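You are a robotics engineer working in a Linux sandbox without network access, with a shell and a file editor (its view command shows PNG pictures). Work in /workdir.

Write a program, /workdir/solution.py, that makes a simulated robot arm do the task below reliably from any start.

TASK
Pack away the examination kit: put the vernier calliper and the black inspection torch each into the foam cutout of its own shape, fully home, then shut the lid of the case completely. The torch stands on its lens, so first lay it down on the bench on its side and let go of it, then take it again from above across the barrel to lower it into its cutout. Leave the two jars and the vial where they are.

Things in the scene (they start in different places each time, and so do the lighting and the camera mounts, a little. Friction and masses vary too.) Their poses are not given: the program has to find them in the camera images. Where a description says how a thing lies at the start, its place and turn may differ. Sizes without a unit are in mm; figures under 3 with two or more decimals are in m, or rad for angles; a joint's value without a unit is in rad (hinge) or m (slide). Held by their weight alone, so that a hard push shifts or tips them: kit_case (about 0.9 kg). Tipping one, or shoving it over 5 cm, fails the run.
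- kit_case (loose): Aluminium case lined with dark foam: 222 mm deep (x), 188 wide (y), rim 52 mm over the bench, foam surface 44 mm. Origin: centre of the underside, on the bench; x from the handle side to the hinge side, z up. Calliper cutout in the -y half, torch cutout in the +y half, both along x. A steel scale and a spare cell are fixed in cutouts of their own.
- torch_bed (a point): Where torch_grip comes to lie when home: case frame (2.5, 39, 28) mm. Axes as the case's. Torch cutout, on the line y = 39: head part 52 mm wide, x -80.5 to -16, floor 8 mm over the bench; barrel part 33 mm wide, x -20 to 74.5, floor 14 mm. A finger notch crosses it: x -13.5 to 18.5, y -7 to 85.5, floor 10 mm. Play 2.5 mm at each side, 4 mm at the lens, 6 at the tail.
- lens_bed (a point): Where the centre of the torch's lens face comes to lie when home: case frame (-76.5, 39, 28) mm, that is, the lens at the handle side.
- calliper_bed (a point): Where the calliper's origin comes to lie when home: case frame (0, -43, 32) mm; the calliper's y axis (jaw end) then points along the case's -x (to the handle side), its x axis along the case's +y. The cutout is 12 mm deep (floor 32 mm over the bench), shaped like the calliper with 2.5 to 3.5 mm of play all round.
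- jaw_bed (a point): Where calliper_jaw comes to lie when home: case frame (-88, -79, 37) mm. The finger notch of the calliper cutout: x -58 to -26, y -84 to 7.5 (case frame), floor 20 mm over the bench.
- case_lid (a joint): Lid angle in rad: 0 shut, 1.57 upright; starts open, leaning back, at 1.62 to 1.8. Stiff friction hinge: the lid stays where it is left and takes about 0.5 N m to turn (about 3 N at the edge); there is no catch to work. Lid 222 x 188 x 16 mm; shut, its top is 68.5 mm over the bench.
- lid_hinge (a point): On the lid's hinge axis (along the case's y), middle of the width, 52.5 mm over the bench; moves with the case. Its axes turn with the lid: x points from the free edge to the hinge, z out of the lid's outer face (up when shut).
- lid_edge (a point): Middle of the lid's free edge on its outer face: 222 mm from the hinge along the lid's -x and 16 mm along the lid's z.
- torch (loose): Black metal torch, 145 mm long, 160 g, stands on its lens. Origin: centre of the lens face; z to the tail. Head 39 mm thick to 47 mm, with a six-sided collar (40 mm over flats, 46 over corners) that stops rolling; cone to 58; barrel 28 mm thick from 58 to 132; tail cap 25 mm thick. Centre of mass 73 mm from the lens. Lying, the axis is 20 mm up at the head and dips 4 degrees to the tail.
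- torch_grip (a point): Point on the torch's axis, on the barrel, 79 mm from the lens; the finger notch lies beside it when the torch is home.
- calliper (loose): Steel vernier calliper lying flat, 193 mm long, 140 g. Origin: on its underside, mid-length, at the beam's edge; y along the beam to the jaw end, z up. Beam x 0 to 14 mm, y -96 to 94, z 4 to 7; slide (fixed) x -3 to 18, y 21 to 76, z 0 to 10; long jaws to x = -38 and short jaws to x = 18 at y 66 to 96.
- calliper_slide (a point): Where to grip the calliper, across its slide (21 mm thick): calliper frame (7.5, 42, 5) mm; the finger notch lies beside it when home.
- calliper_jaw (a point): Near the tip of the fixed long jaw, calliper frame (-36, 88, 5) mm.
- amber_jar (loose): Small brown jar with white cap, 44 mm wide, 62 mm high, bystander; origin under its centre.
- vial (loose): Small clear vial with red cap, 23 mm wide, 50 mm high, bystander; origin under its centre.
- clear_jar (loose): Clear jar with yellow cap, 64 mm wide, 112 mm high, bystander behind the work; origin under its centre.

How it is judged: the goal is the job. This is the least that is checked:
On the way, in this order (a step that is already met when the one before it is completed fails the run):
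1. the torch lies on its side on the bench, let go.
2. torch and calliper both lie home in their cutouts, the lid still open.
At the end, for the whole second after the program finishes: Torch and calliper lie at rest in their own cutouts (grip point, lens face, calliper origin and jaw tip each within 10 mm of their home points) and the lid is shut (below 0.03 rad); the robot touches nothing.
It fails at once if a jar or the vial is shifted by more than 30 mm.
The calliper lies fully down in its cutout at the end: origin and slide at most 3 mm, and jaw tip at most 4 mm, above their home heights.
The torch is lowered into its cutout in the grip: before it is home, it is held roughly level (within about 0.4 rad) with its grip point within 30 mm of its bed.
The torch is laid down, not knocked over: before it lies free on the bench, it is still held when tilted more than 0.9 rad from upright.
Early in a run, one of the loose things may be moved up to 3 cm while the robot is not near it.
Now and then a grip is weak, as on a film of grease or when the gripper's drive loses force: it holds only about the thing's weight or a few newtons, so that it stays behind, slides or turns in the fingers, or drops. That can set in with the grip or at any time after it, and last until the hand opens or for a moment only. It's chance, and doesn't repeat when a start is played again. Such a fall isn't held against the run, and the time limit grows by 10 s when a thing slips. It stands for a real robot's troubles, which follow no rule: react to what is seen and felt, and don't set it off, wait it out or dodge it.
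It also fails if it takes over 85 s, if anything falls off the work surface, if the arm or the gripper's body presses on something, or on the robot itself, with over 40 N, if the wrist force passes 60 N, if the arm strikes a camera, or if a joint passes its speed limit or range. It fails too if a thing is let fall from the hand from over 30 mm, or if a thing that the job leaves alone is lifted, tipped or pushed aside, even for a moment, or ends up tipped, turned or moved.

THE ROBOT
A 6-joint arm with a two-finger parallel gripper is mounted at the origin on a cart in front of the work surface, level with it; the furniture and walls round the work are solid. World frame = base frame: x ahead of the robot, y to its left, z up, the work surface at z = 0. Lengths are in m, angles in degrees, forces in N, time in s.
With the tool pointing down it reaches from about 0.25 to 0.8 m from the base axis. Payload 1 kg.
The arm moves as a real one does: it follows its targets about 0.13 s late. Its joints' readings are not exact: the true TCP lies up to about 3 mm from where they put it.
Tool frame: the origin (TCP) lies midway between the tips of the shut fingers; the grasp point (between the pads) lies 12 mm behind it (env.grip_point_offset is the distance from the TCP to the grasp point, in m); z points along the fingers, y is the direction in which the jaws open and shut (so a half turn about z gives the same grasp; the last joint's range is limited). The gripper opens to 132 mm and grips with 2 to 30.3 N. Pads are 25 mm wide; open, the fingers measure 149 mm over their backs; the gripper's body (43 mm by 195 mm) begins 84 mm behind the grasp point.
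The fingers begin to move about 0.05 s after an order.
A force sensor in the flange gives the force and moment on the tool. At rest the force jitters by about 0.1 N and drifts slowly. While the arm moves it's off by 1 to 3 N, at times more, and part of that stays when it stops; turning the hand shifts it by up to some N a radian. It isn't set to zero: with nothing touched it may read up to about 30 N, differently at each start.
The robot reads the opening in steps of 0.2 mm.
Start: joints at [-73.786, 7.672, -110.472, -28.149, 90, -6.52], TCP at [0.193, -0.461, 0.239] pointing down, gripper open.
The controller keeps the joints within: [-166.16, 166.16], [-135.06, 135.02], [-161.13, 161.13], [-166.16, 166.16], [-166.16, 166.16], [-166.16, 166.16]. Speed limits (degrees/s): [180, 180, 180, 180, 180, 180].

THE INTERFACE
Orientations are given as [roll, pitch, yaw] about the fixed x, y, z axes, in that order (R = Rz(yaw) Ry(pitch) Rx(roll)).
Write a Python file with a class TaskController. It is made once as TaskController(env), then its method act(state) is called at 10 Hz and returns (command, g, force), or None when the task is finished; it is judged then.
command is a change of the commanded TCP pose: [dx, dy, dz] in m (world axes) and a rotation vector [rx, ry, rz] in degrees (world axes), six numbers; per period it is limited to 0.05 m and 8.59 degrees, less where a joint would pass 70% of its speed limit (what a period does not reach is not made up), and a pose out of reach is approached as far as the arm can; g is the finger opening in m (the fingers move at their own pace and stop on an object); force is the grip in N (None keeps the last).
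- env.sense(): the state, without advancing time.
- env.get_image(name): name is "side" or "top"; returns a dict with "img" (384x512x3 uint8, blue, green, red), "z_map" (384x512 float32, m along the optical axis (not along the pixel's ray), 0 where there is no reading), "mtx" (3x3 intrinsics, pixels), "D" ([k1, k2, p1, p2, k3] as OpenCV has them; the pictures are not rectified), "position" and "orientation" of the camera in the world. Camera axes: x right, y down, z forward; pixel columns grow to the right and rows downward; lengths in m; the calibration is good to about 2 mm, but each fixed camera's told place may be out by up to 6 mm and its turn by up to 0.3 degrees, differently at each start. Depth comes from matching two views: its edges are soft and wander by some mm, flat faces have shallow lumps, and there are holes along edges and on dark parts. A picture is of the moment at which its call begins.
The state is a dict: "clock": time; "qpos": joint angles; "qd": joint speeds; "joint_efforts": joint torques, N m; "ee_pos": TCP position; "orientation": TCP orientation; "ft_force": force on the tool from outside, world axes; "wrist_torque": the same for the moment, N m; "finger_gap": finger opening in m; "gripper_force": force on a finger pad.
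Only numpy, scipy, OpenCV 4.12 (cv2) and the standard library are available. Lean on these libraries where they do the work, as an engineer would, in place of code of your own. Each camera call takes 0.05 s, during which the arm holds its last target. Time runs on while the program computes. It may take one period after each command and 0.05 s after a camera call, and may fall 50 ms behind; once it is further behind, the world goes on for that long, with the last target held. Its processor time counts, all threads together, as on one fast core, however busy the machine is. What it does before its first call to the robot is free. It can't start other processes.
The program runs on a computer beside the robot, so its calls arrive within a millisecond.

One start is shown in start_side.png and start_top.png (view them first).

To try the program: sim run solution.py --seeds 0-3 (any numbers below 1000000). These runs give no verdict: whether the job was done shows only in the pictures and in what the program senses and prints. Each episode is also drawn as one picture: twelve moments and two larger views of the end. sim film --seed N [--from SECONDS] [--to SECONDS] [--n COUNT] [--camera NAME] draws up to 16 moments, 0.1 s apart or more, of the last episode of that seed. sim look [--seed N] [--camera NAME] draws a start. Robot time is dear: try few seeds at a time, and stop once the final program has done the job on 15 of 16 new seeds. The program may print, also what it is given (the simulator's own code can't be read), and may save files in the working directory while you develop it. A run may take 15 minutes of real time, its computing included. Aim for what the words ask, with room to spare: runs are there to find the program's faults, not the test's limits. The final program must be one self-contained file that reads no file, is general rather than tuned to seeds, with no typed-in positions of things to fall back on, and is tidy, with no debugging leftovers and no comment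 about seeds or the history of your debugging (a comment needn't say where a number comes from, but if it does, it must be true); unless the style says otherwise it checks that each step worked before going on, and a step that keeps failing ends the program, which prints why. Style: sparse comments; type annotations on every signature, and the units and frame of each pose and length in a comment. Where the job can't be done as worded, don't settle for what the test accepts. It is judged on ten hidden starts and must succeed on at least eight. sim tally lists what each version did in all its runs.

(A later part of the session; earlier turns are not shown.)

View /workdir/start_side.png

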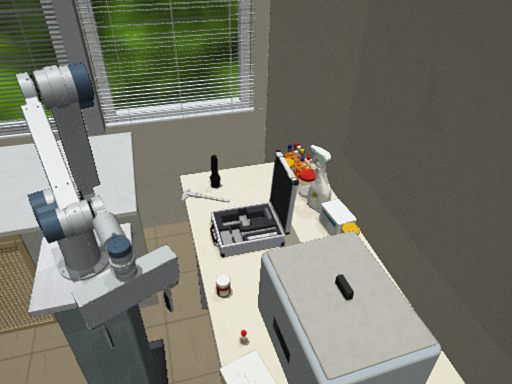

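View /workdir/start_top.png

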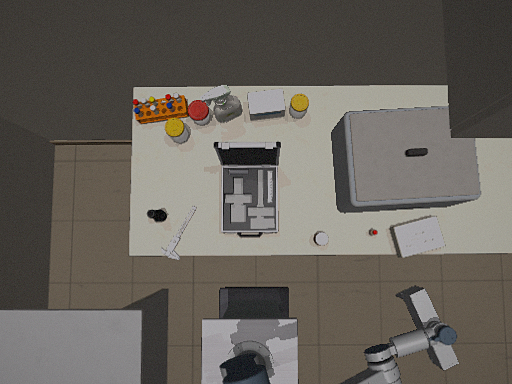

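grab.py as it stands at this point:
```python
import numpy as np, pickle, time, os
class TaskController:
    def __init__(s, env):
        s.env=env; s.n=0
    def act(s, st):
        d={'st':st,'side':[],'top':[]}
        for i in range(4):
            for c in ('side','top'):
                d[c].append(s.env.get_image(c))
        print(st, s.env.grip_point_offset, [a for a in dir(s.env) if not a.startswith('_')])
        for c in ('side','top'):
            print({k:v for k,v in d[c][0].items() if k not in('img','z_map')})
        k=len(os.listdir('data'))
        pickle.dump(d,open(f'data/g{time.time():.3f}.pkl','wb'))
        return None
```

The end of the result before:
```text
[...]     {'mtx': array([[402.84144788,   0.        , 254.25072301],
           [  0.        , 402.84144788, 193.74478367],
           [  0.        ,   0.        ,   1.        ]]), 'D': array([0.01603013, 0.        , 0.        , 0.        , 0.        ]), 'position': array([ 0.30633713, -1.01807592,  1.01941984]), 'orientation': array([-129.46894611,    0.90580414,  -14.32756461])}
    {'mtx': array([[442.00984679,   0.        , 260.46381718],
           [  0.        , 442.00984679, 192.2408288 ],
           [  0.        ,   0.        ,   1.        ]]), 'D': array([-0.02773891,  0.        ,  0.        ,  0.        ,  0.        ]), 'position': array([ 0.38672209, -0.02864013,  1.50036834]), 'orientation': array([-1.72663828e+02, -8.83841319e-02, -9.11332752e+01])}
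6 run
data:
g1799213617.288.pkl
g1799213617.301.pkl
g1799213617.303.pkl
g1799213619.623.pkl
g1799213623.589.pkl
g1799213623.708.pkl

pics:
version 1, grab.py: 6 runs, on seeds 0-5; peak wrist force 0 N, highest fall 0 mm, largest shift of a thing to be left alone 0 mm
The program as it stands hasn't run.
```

```bash
cd /workdir; cat > v.py <<'E'
import pickle,glob,cv2,numpy as np
from scipy.spatial.transform import Rotation as Ro
D=[pickle.load(open(f,'rb')) for f in sorted(glob.glob('data/g*.pkl'))]
def cloud(f):
    h,w=f['z_map'].shape
    uv=np.stack(np.meshgrid(np.arange(w),np.arange(h)),-1).reshape(-1,1,2).astype(np.float64)
    n=cv2.undistortPoints(uv,f['mtx'],f['D']).reshape(h,w,2)
    r=np.dstack([n,np.ones((h,w))])
    R=Ro.from_euler('xyz',f['orientation'],degrees=True).as_matrix()
    return (r*f['z_map'][...,None])@R.T+f['position']
if __name__=='__main__':
    cv2.imwrite('pics/a.png',np.vstack([np.hstack([cv2.resize(d['top'][0]['img'][60:290,100:440],None,fx=2,fy=2,interpolation=cv2.INTER_CUBIC) for d in D[i:i+2]]) for i in (0,2,4)]))
    d=D[0]
    o=[]
    for c,sl in (('top',np.s_[120:280,120:340]),('side',np.s_[130:290,150:370])):
        f=d[c][0];P=cloud(f)
        z=cv2.applyColorMap(np.clip((P[...,2]+.02)/.1*255,0,255).astype(np.uint8),cv2.COLORMAP_TURBO);z[f['z_map']==0]=0
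        o.append(np.hstack([cv2.resize(x[sl],None,fx=4,fy=4,interpolation=cv2.INTER_NEAREST) for x in (f['img'],z)]))
    cv2.imwrite('pics/b.png',np.vstack(o))
E
python3 v.py
```

View /workdir/pics/a.png

View /workdir/pics/b.png

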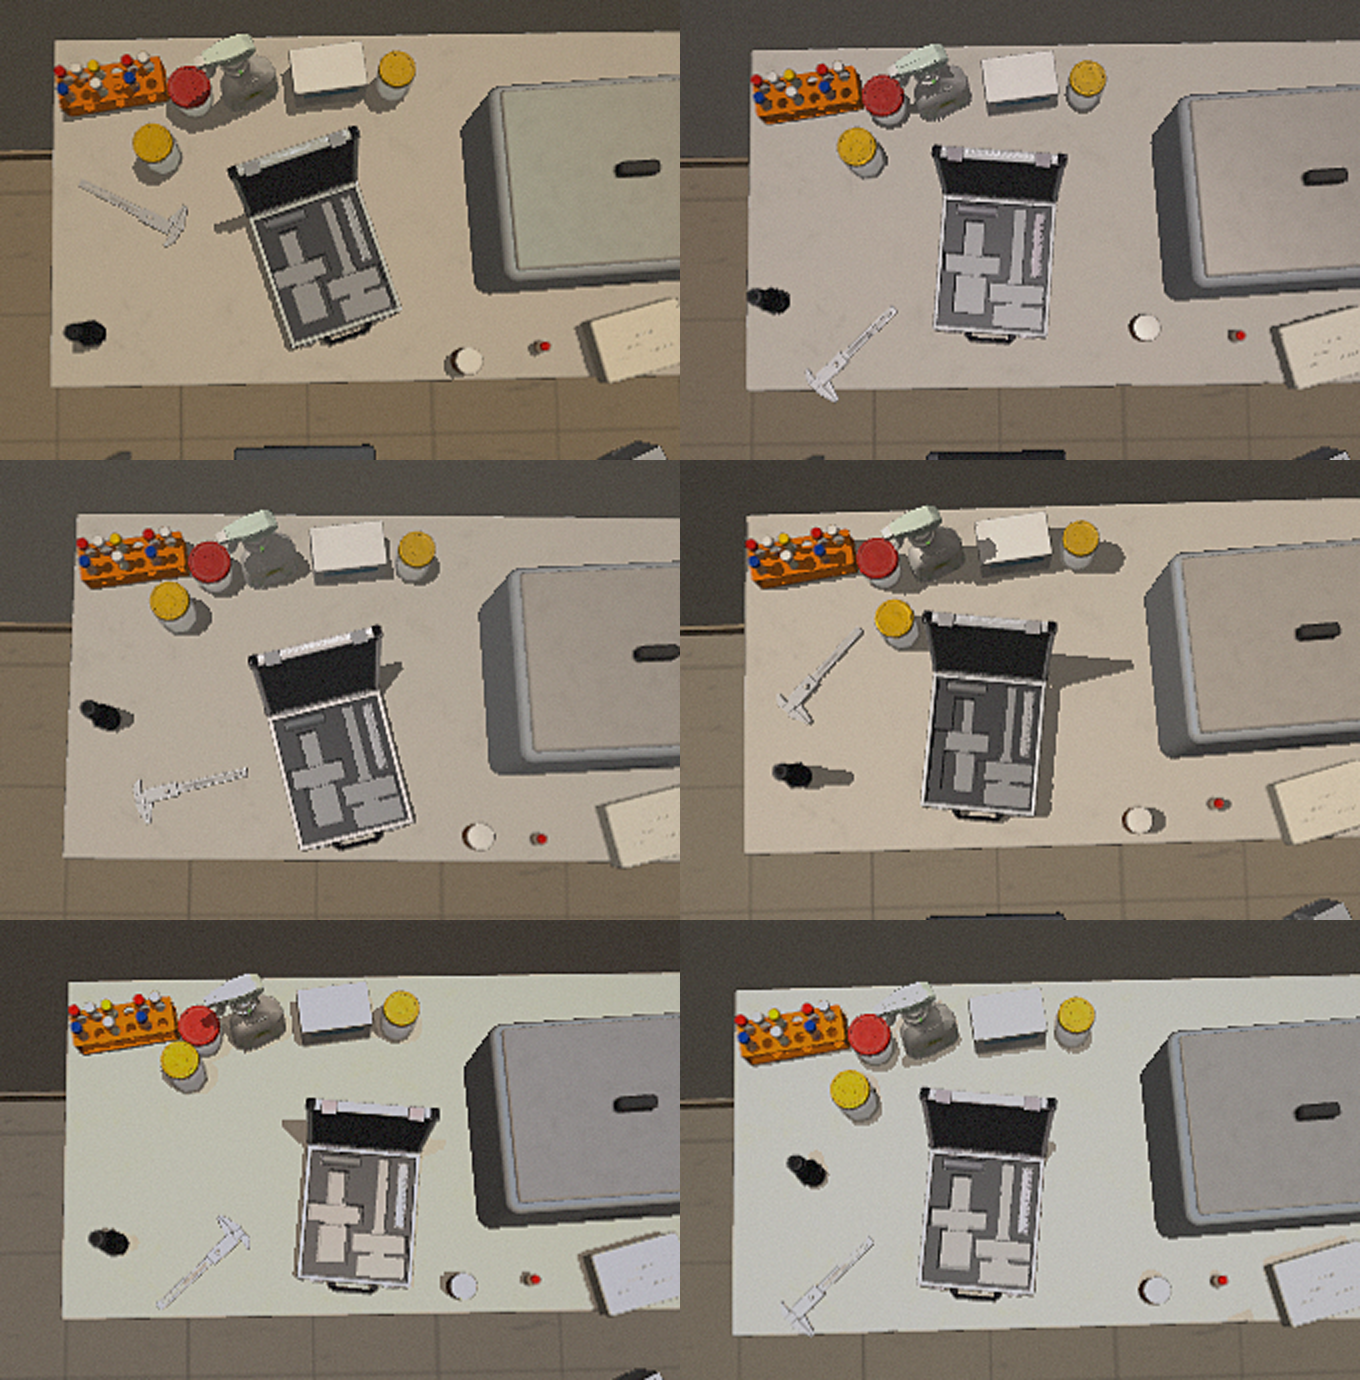

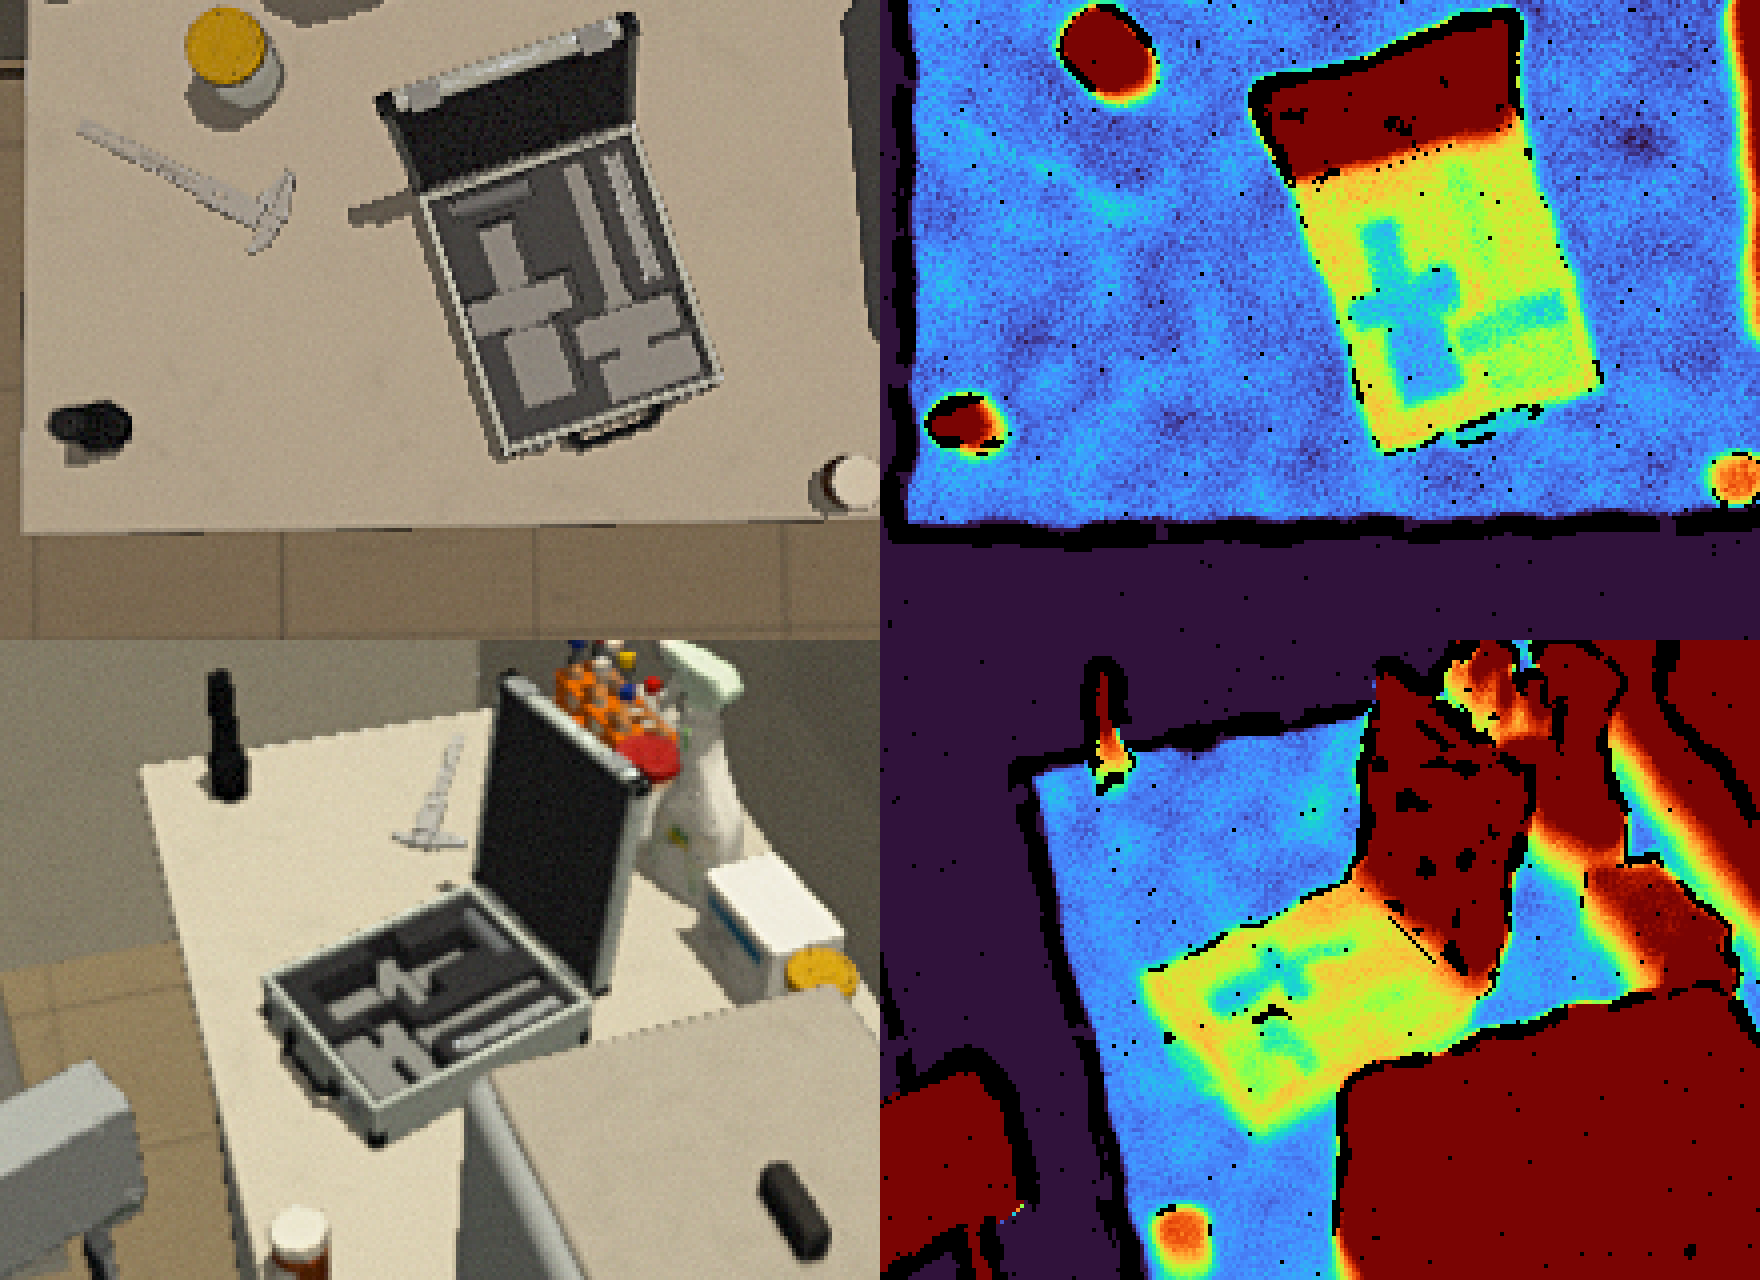

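```bash
cd /workdir; cat > explore.py <<'E'
import numpy as np, pickle, time, os
from scipy.spatial.transform import Rotation as Ro
def down(yaw,tilt=0,roll=0):
    return Ro.from_euler('z',yaw,degrees=True)*Ro.from_euler('y',-tilt,degrees=True)*Ro.from_euler('x',180+roll,degrees=True)
class TaskController:
    def __init__(s, env):
        s.env=env; s.gen=s.run(); s.log=[]; s.shots=[]; s.g=0.13
    def act(s, st):
        s.st=st
        c=next(s.gen,None)
        s.log.append((st,None if c is None else (s.p.copy(),s.R.as_quat())))
        if c is None:
            pickle.dump((s.log,s.shots),open('data/explore.pkl','wb')); return None
        return c,s.g,None
    def go(s,p,R,T):
        p=np.array(p);p0=s.p.copy();R0=s.R;rv=(R*R0.inv()).as_rotvec();n=int(T*10)
        for i in range(1,n+1):
            u=i/n;u=u*u*(3-2*u)
            pn=p0+(p-p0)*u;Rn=Ro.from_rotvec(rv*u)*R0
            c=np.r_[pn-s.p,(Rn*s.R.inv()).as_rotvec(degrees=True)];s.p=pn;s.R=Rn
            yield c
    def shot(s):
        for i in range(5): yield np.zeros(6)
        s.shots.append((s.env.sense(),s.env.get_image('top'),s.env.get_image('side')))
        print(s.st['clock'],s.st['qpos'].round(1),(s.st['ee_pos']-s.p).round(4),s.st['ft_force'].round(1))
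    def run(s):
        s.p=s.st['ee_pos'].copy();s.R=Ro.from_euler('xyz',s.st['orientation'],degrees=True)
        yield from s.shot()
        yield from s.go([.33,-.2,.25],down(-20),1.5)
        yield from s.go([.44,0,.10],down(0),1.5); yield from s.shot()
        s.g=.03
        yield from s.go([.44,0,.10],down(0,45),1.5); yield from s.shot()
        yield from s.go([.42,.2,.22],down(0),1.5); 
        yield from s.go([.42,.2,.22],down(30,60),1.5); yield from s.shot()
        yield from s.go([.42,.2,.22],down(30,-35),2.5); yield from s.shot()
        yield from s.go([.42,.2,.22],down(90,0,30),2); yield from s.shot()
        yield from s.go([.40,.22,.20],down(0),2)
        yield from s.go([.40,.22,.02],down(0),1.5); yield from s.shot()
        f0=s.st['ft_force'].copy()
        for i in range(60):
            s.p[2]-=.001
            yield np.array([0,0,-.001,0,0,0])
            df=s.st['ft_force']-f0
            print(round(s.p[2],4),s.st['ee_pos'].round(4),df.round(2))
            if df[2]>6: break
        for i in range(4):
            yield np.zeros(6); print(s.st['ee_pos'].round(4),(s.st['ft_force']-f0).round(2))
        yield from s.go([.40,.22,.2],down(0),1)
E
sim run explore.py --seeds 5; ls pics
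```

```text
seed 5: ran (23.6 s)
  peaks (forces smoothed over 0.04 s; joint_speed as a share of its limit): {'wrist_N': 12.14, 'joint_speed': 0.7}
  printed:
    0.5 [ -73.8    7.7 -110.5  -28.1   90.    -6.5] [-0. -0. -0.] [ 0.9 -5.6 -1.2]
    4.1 [  -7.5   16.9 -131.4  -58.4   90.    -7.5] [-0.     -0.0009  0.0011] [-0.7 -8.4 -0.5]
    6.2 [ -11.5   57.4 -146.7 -158.7   98.1   -8.2] [ 0.0003 -0.0003  0.0014] [-3.1 -8.1 -4.3]
    9.8 [   9.1   43.6 -146.7 -159.1  107.9   -9.9] [ 0.0026 -0.008  -0.0045] [ -2.3 -10.4  -5.2]
    12.9 [ 20.1  22.6 -86.   15.4  84.2  -7.5] [ 0.0028 -0.0084 -0.0049] [ 1.9 -7.6 -0.4]
    15.5 [ 13.9  18.3 -92.6   8.   97.4 -77.1] [ 0.0033 -0.0081 -0.005 ] [  3.6 -10.6  -1.8]
    19.6 [  20.8   34.7 -130.1  -75.1   89.5   21.5] [ 0.0018 -0.0086 -0.0053] [ 0.2 -8.1 -0.7]
    0.019 [0.4025 0.2116 0.0148] [0.48 0.38 0.79]
    0.018 [0.4027 0.2117 0.0141] [-0.43 -0.05 -0.14]
    0.017 [0.4027 0.2117 0.0131] [-0.11 -0.03  0.01]
    0.016 [0.4027 0.2117 0.0121] [-0.84  0.12 -0.27]
    0.015 [0.4027 0.2117 0.0111] [-0.76  0.28  0.16]
    0.014 [0.4028 0.2117 0.0101] [-0.93  0.04 -0.05]
    0.013 [0.4028 0.2117 0.0091] [-0.43 -0.07 -0.05]
    0.012 [0.4028 0.2117 0.0081] [-0.12  0.03 -0.28]
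    0.011 [0.4028 0.2117 0.0072] [-0.27  0.06  0.03]
    0.01 [0.4028 0.2117 0.0062] [-0.31 -0.46 -0.22]
    0.009 [0.4028 0.2117 0.0052] [-1.05 -0.1   0.02]
    0.008 [0.4035 0.212  0.0049] [-2.77 -0.32  7.15]
    [0.4043 0.2124 0.0048] [-3.54 -0.52 10.94]
    [0.4046 0.2125 0.0048] [-3.6  -0.58 11.76]
    [0.4046 0.2125 0.0048] [-3.28 -1.02 11.47]
    [0.4047 0.2125 0.0048] [-3.33 -0.67 11.49]
seed 5 drawn, picture: /workdir/pics/film_7_5.png
1 run
a.png
b.png
film_7_5.png
```

View /workdir/pics/film_7_5.png

```bash
cd /workdir; cat > v2.py <<'E'
import pickle,cv2,numpy as np
log,shots=pickle.load(open('data/explore.pkl','rb'))
o=[]
for i in (1,2,3,6):
    st,t,s=shots[i]
    o.append(np.hstack([cv2.resize(t['img'][130:290,110:330],None,fx=3.5,fy=3.5,interpolation=cv2.INTER_CUBIC),cv2.resize(s['img'][100:260,110:330],None,fx=3.5,fy=3.5,interpolation=cv2.INTER_CUBIC)]))
cv2.imwrite('pics/a.png',np.vstack(o[:2]));cv2.imwrite('pics/b.png',np.vstack(o[2:]))
E
python3 v2.py
cat > kin.py <<'E'
import pickle,numpy as np
from scipy.spatial.transform import Rotation as Ro
from scipy.optimize import least_squares
log,_=pickle.load(open('data/explore.pkl','rb'))
Q=np.radians([l[0]['qpos'] for l in log]);P=np.array([l[0]['ee_pos'] for l in log]);R=Ro.from_euler('xyz',[l[0]['orientation'] for l in log],degrees=True)
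import itertools
def ori(Q,s2,s5,s6):
    pit=Q[:,1]-Q[:,2]+Q[:,3]-np.pi/2
    return Ro.from_euler('z',Q[:,0])*Ro.from_euler('y',s2*pit)*Ro.from_euler('x',s5*(Q[:,4]-np.pi/2))*Ro.from_euler('z',s6*Q[:,5])*Ro.from_euler('x',np.pi)
b=min(itertools.product((1,-1),repeat=3),key=lambda s:(ori(Q,*s)*R.inv()).magnitude().max());print(b,(ori(Q,*b)*R.inv()).magnitude().max())
Rz=Ro.from_euler('z',Q[:,0]);Pl=Rz.inv().apply(P);t=Rz.inv().apply(R.apply([0,0,1]))
A=[];y=[]
for q,p,tt in zip(Q,Pl,t):
    an=[q[1],q[1]-q[2],q[1]-q[2]+q[3]]
    A.append([1,0,0]+sum([[np.sin(a),np.cos(a)] for a in an],[])+[tt[0]]);y.append(p[0])
    A.append([0,1,0]+[0]*6+[tt[1]]);y.append(p[1])
    A.append([0,0,1]+sum([[np.cos(a),-np.sin(a)] for a in an],[])+[tt[2]]);y.append(p[2])
x,*_=np.linalg.lstsq(np.array(A),np.array(y),rcond=None);print(x.round(5),np.abs(np.array(A)@x-y).max())
E
python3 kin.py
```

View /workdir/pics/a.png

View /workdir/pics/b.png

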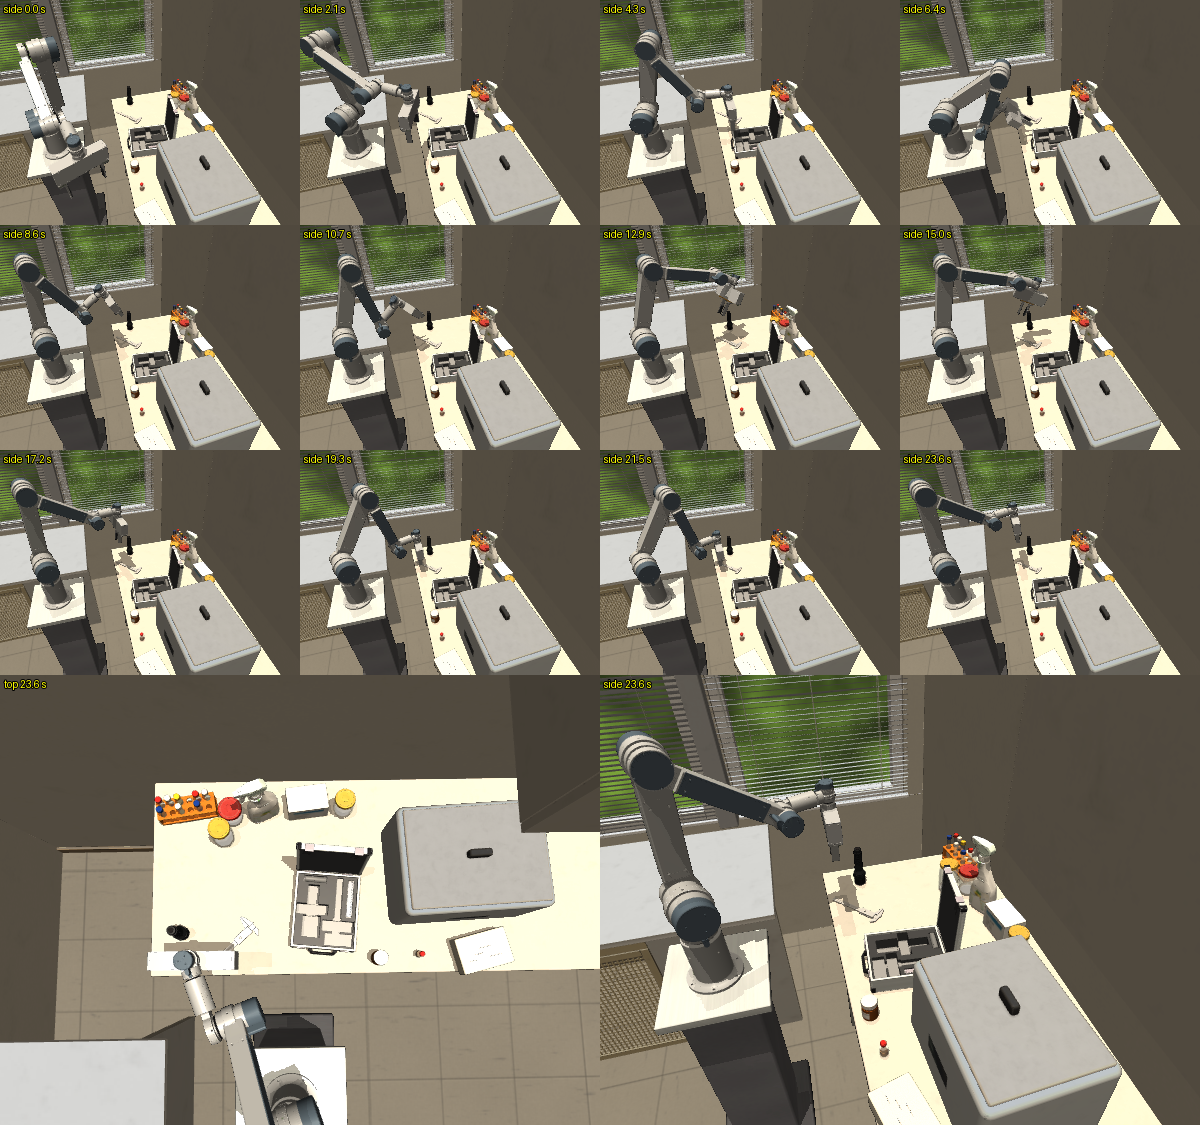

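```text
(1, 1, -1) 1.0798199909240297e-15
[ 0.       0.05676  0.25078  0.36287 -0.       0.33133 -0.       0.15616
  0.       0.2156 ] 4.718447854656915e-16
```

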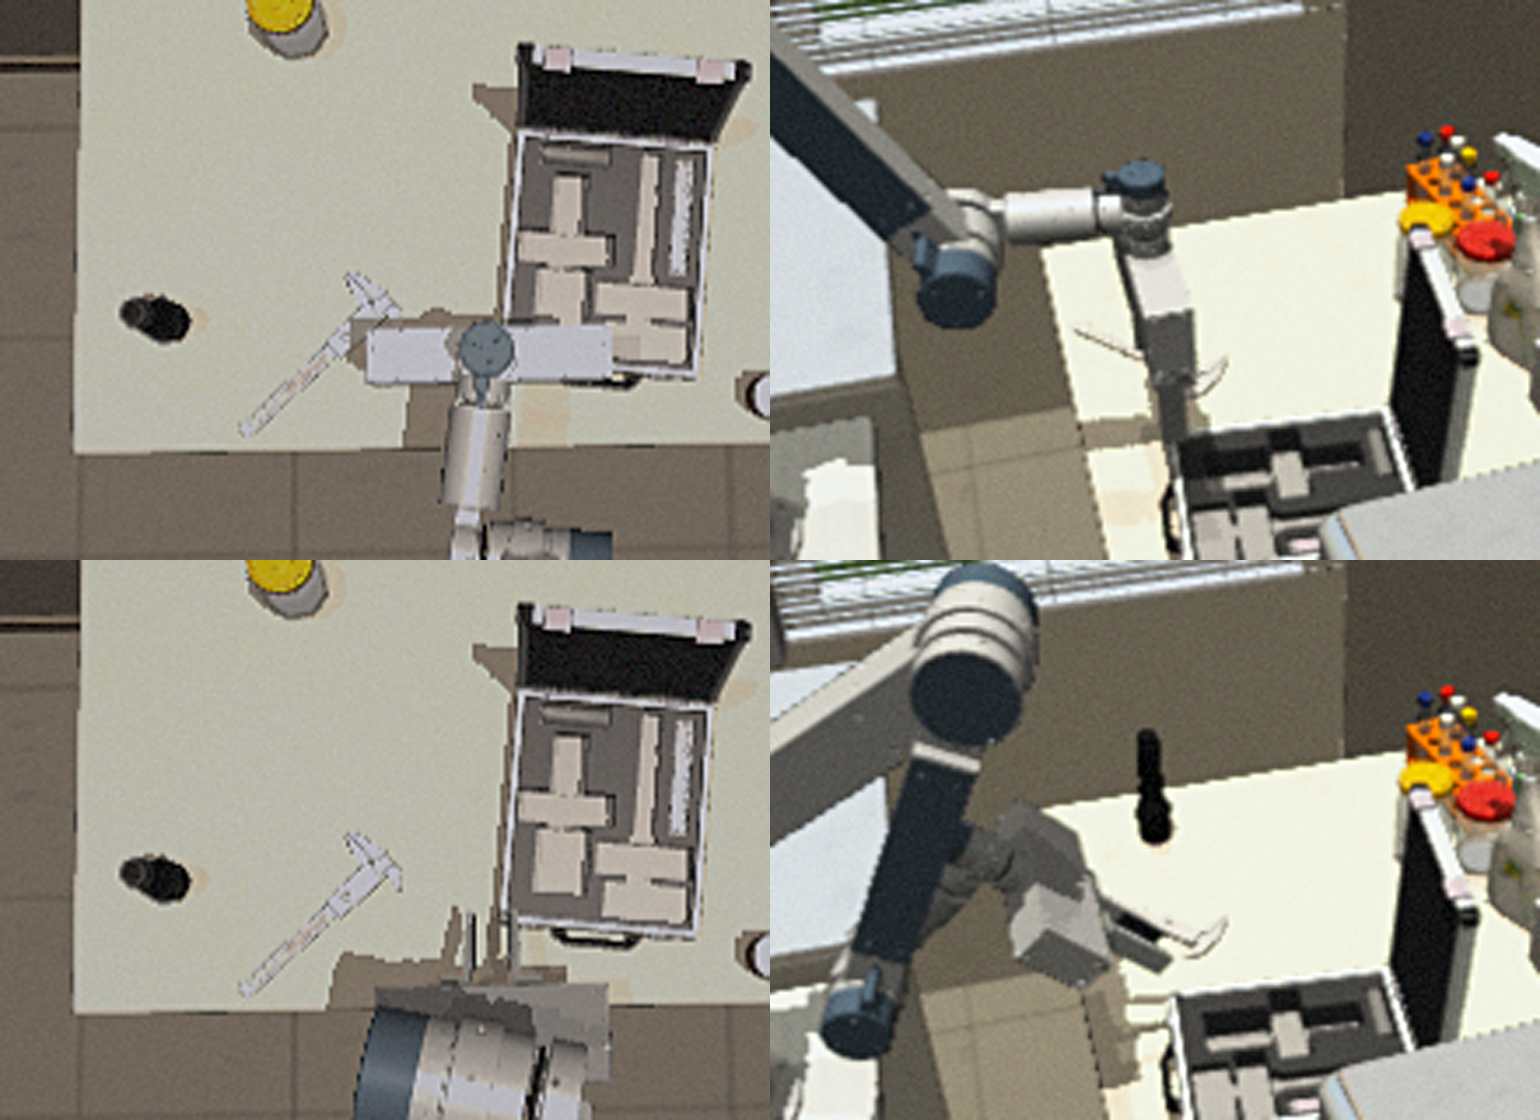

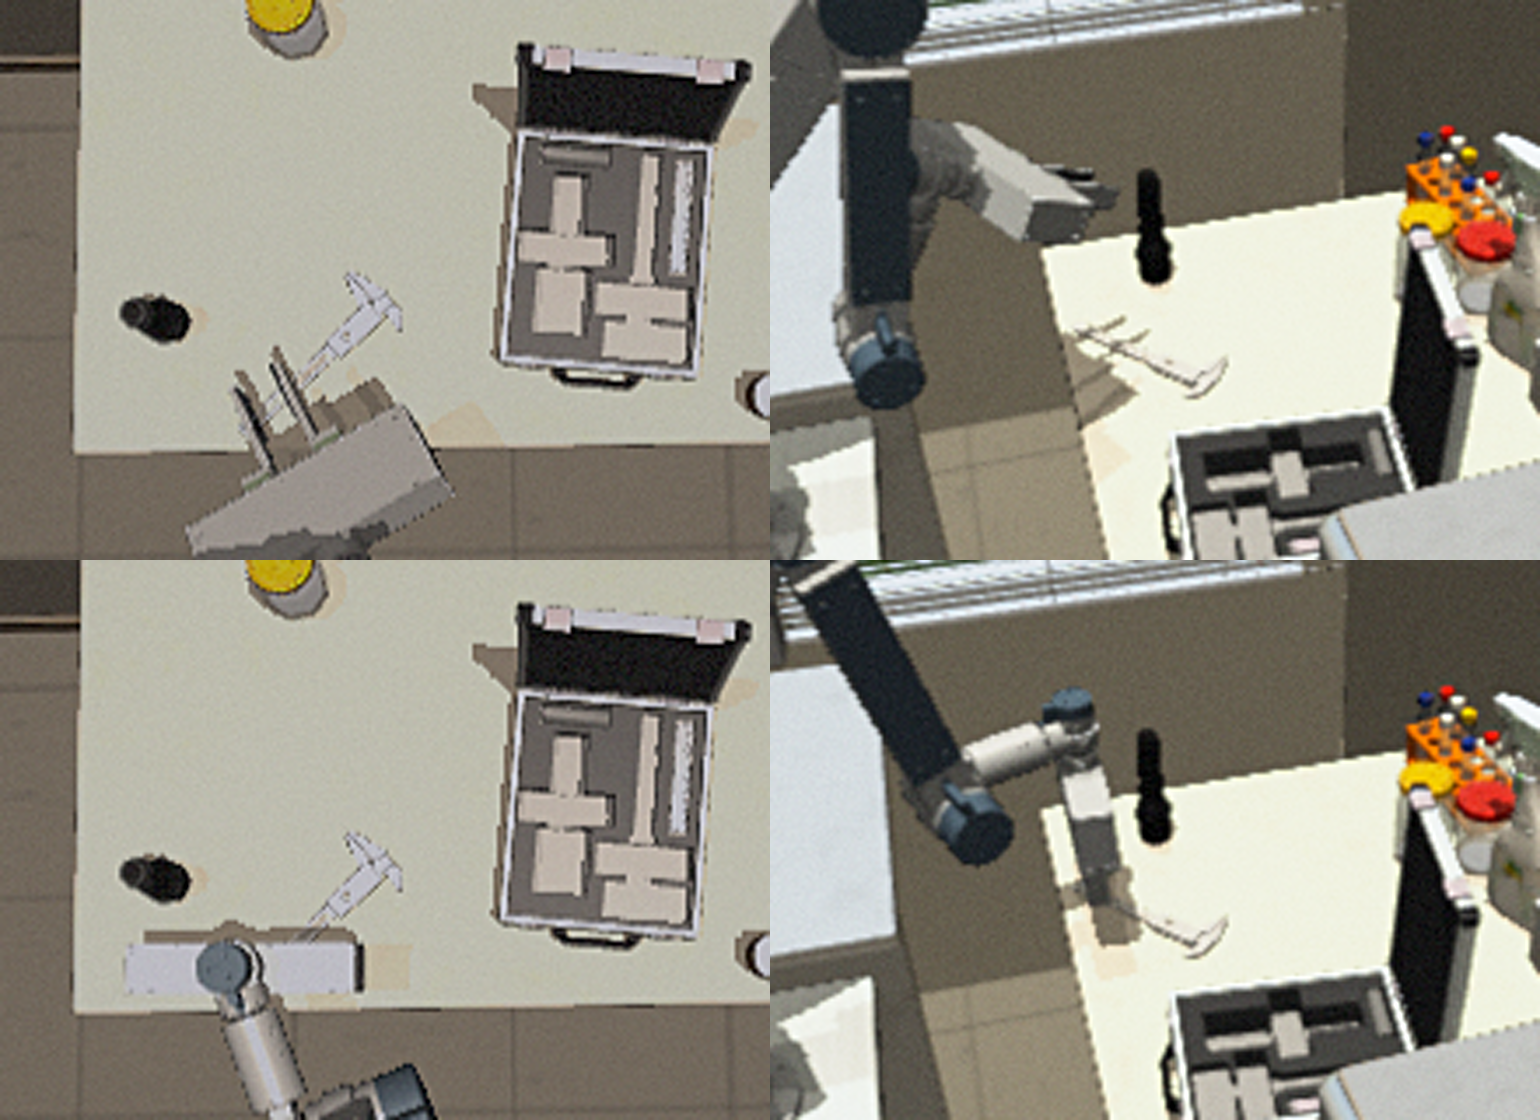

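```bash
cd /workdir; rm data/g*.pkl; cat > grab.py <<'E'
import pickle, time
class TaskController:
    def __init__(s, env): s.env=env
    def act(s, st):
        d={'st':st,'side':[s.env.get_image('side')],'top':[s.env.get_image('top') for i in range(2)]}
        k=f'{time.time():.4f}'
        print(k)
        pickle.dump(d,open(f'data/g{k}.pkl','wb'))
E
sim run grab.py --seeds 0-29 > out.txt; python3 - <<'E'
import re,os
for s,k in re.findall(r'seed (\d+): ran.*?printed:\s+([\d.]+)',open('out.txt').read(),re.S): os.rename(f'data/g{k}.pkl',f'data/g{int(s):02d}.pkl')
E
cat > v3.py <<'E'
from v import *
def ortho(f,z=0,x=(.30,.90),y=(.55,-.35),res=.002):
    X,Y=np.meshgrid(np.arange(x[1],x[0],-res),np.arange(y[0],y[1],-res),indexing='ij')
    R=Ro.from_euler('xyz',f['orientation'],degrees=True).as_matrix()
    P=(np.stack([X,Y,X*0+z],-1).reshape(-1,3)-f['position'])@R
    uv=cv2.projectPoints(P,np.zeros(3),np.zeros(3),f['mtx'],f['D'])[0].reshape(*X.shape,2).astype(np.float32)
    return cv2.remap(f['img'],uv,None,cv2.INTER_CUBIC)
T=[ortho(d['top'][0],res=.0025) for d in D]
for i,t in enumerate(T): cv2.putText(t,str(i),(3,235),0,.5,(0,255,255))
cv2.imwrite('pics/a.png',np.vstack([np.hstack(T[i:i+5]) for i in range(0,30,5)]))
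f=D[5]['top'];cv2.imwrite('pics/b.png',cv2.resize(f[0]['img'][160:262,130:300],None,fx=10,fy=10,interpolation=cv2.INTER_NEAREST))
print((f[0]['img'].astype(float)-f[1]['img']).std()/1.41,np.median(np.abs(f[0]['z_map']-f[1]['z_map'])))
log,_=pickle.load(open('data/explore.pkl','rb'))
for st,c in log[-50:-8]: print(round(st['clock'],2),st['ee_pos'].round(4),st['ft_force'].round(2),st['wrist_torque'].round(3))
E
python3 v3.py
```

View /workdir/pics/a.png

View /workdir/pics/b.png

```text
2.836956568532551 0.00443393
17.3 [0.4058 0.2068 0.197 ] [ 0.2  -9.01  0.36] [-0.547 -0.03   0.285]
17.4 [0.4048 0.2078 0.1961] [-0.74 -8.37 -0.47] [-0.57  -0.046  0.25 ]
17.5 [0.4041 0.2086 0.1954] [ 0.01 -8.07 -0.76] [-0.544 -0.043  0.203]
17.6 [0.4036 0.2092 0.1949] [-0.61 -8.11 -1.29] [-0.535  0.002  0.217]
17.7 [0.4035 0.2096 0.1949] [-0.57 -8.37 -1.82] [-0.54   0.001  0.199]
17.8 [0.4039 0.2105 0.1949] [-0.42 -8.3  -1.05] [-0.558 -0.004  0.201]
17.9 [0.4041 0.2112 0.1901] [-0.23 -8.75 -1.09] [-0.54  -0.003  0.193]
18.0 [0.4036 0.2115 0.1798] [-0.32 -8.33 -1.23] [-0.555  0.007  0.204]
18.1 [0.4035 0.2116 0.1675] [ 0.09 -7.33 -0.65] [-0.525  0.002  0.191]
18.2 [0.4036 0.2116 0.1531] [-0.85 -8.45  0.41] [-0.519  0.039  0.213]
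18.3 [0.4036 0.2116 0.1369] [-1.34 -7.61 -1.56] [-0.52  -0.009  0.192]
18.4 [0.4036 0.2116 0.1196] [-0.68 -8.33 -0.29] [-0.527  0.017  0.199]
18.5 [0.4036 0.2116 0.1018] [ 0.53 -9.21 -0.95] [-0.538  0.024  0.202]
18.6 [0.4035 0.2116 0.0841] [ 0.63 -7.88 -1.11] [-0.523 -0.     0.194]
18.7 [0.4034 0.2115 0.0672] [ 0.53 -7.03 -1.13] [-0.511 -0.022  0.177]
18.8 [0.4033 0.2115 0.0517] [-0.33 -7.79 -0.92] [-0.539  0.003  0.205]
18.9 [0.4031 0.2114 0.0382] [-0.86 -7.86 -0.91] [-0.522  0.013  0.201]
19.0 [0.4028 0.2113 0.0274] [-0.45 -7.52 -1.78] [-0.516  0.004  0.2  ]
19.1 [0.4023 0.2111 0.0198] [-0.26 -7.9  -1.87] [-0.517 -0.012  0.189]
19.2 [0.4019 0.2109 0.016 ] [-0.66 -7.55 -0.8 ] [-0.484  0.035  0.199]
19.3 [0.4019 0.2112 0.0151] [-0.29 -7.71 -0.83] [-0.499  0.007  0.19 ]
19.4 [0.402  0.2114 0.0151] [-0.31 -7.8  -0.76] [-0.505 -0.009  0.182]
19.5 [0.4019 0.2114 0.0149] [-0.08 -8.15 -1.05] [-0.516 -0.013  0.188]
19.6 [0.4018 0.2114 0.0147] [ 0.19 -8.06 -0.74] [-0.514 -0.023  0.181]
19.8 [0.4025 0.2116 0.0148] [ 0.66 -7.68  0.05] [-0.498 -0.018  0.181]
19.9 [0.4027 0.2117 0.0141] [-0.25 -8.11 -0.88] [-0.521  0.01   0.203]
20.0 [0.4027 0.2117 0.0131] [ 0.08 -8.09 -0.73] [-0.529 -0.009  0.194]
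20.1 [0.4027 0.2117 0.0121] [-0.65 -7.95 -1.01] [-0.524  0.002  0.192]
20.2 [0.4027 0.2117 0.0111] [-0.58 -7.79 -0.58] [-0.5    0.005  0.195]
20.3 [0.4028 0.2117 0.0101] [-0.74 -8.03 -0.79] [-0.523  0.018  0.206]
20.4 [0.4028 0.2117 0.0091] [-0.25 -8.14 -0.78] [-0.528  0.02   0.206]
20.5 [0.4028 0.2117 0.0081] [ 0.07 -8.03 -1.02] [-0.522 -0.021  0.181]
20.6 [0.4028 0.2117 0.0072] [-0.08 -8.   -0.71] [-0.507  0.003  0.194]
20.7 [0.4028 0.2117 0.0062] [-0.13 -8.52 -0.96] [-0.513  0.028  0.204]
20.8 [0.4028 0.2117 0.0052] [-0.87 -8.16 -0.72] [-0.52   0.035  0.212]
20.9 [0.4035 0.212  0.0049] [-2.58 -8.39  6.41] [-0.44   0.438  0.217]
21.0 [0.4043 0.2124 0.0048] [-3.35 -8.59 10.2 ] [-0.438  0.601  0.208]
21.1 [0.4046 0.2125 0.0048] [-3.41 -8.65 11.02] [-0.442  0.628  0.198]
21.2 [0.4046 0.2125 0.0048] [-3.09 -9.09 10.73] [-0.452  0.646  0.2  ]
21.3 [0.4047 0.2125 0.0048] [-3.14 -8.74 10.75] [-0.446  0.631  0.2  ]
21.4 [0.4047 0.2125 0.0048] [-2.97 -8.49 10.64] [-0.418  0.587  0.193]
21.5 [0.403  0.2117 0.0062] [-0.66 -7.93 -1.91] [-0.537 -0.01   0.182]
```

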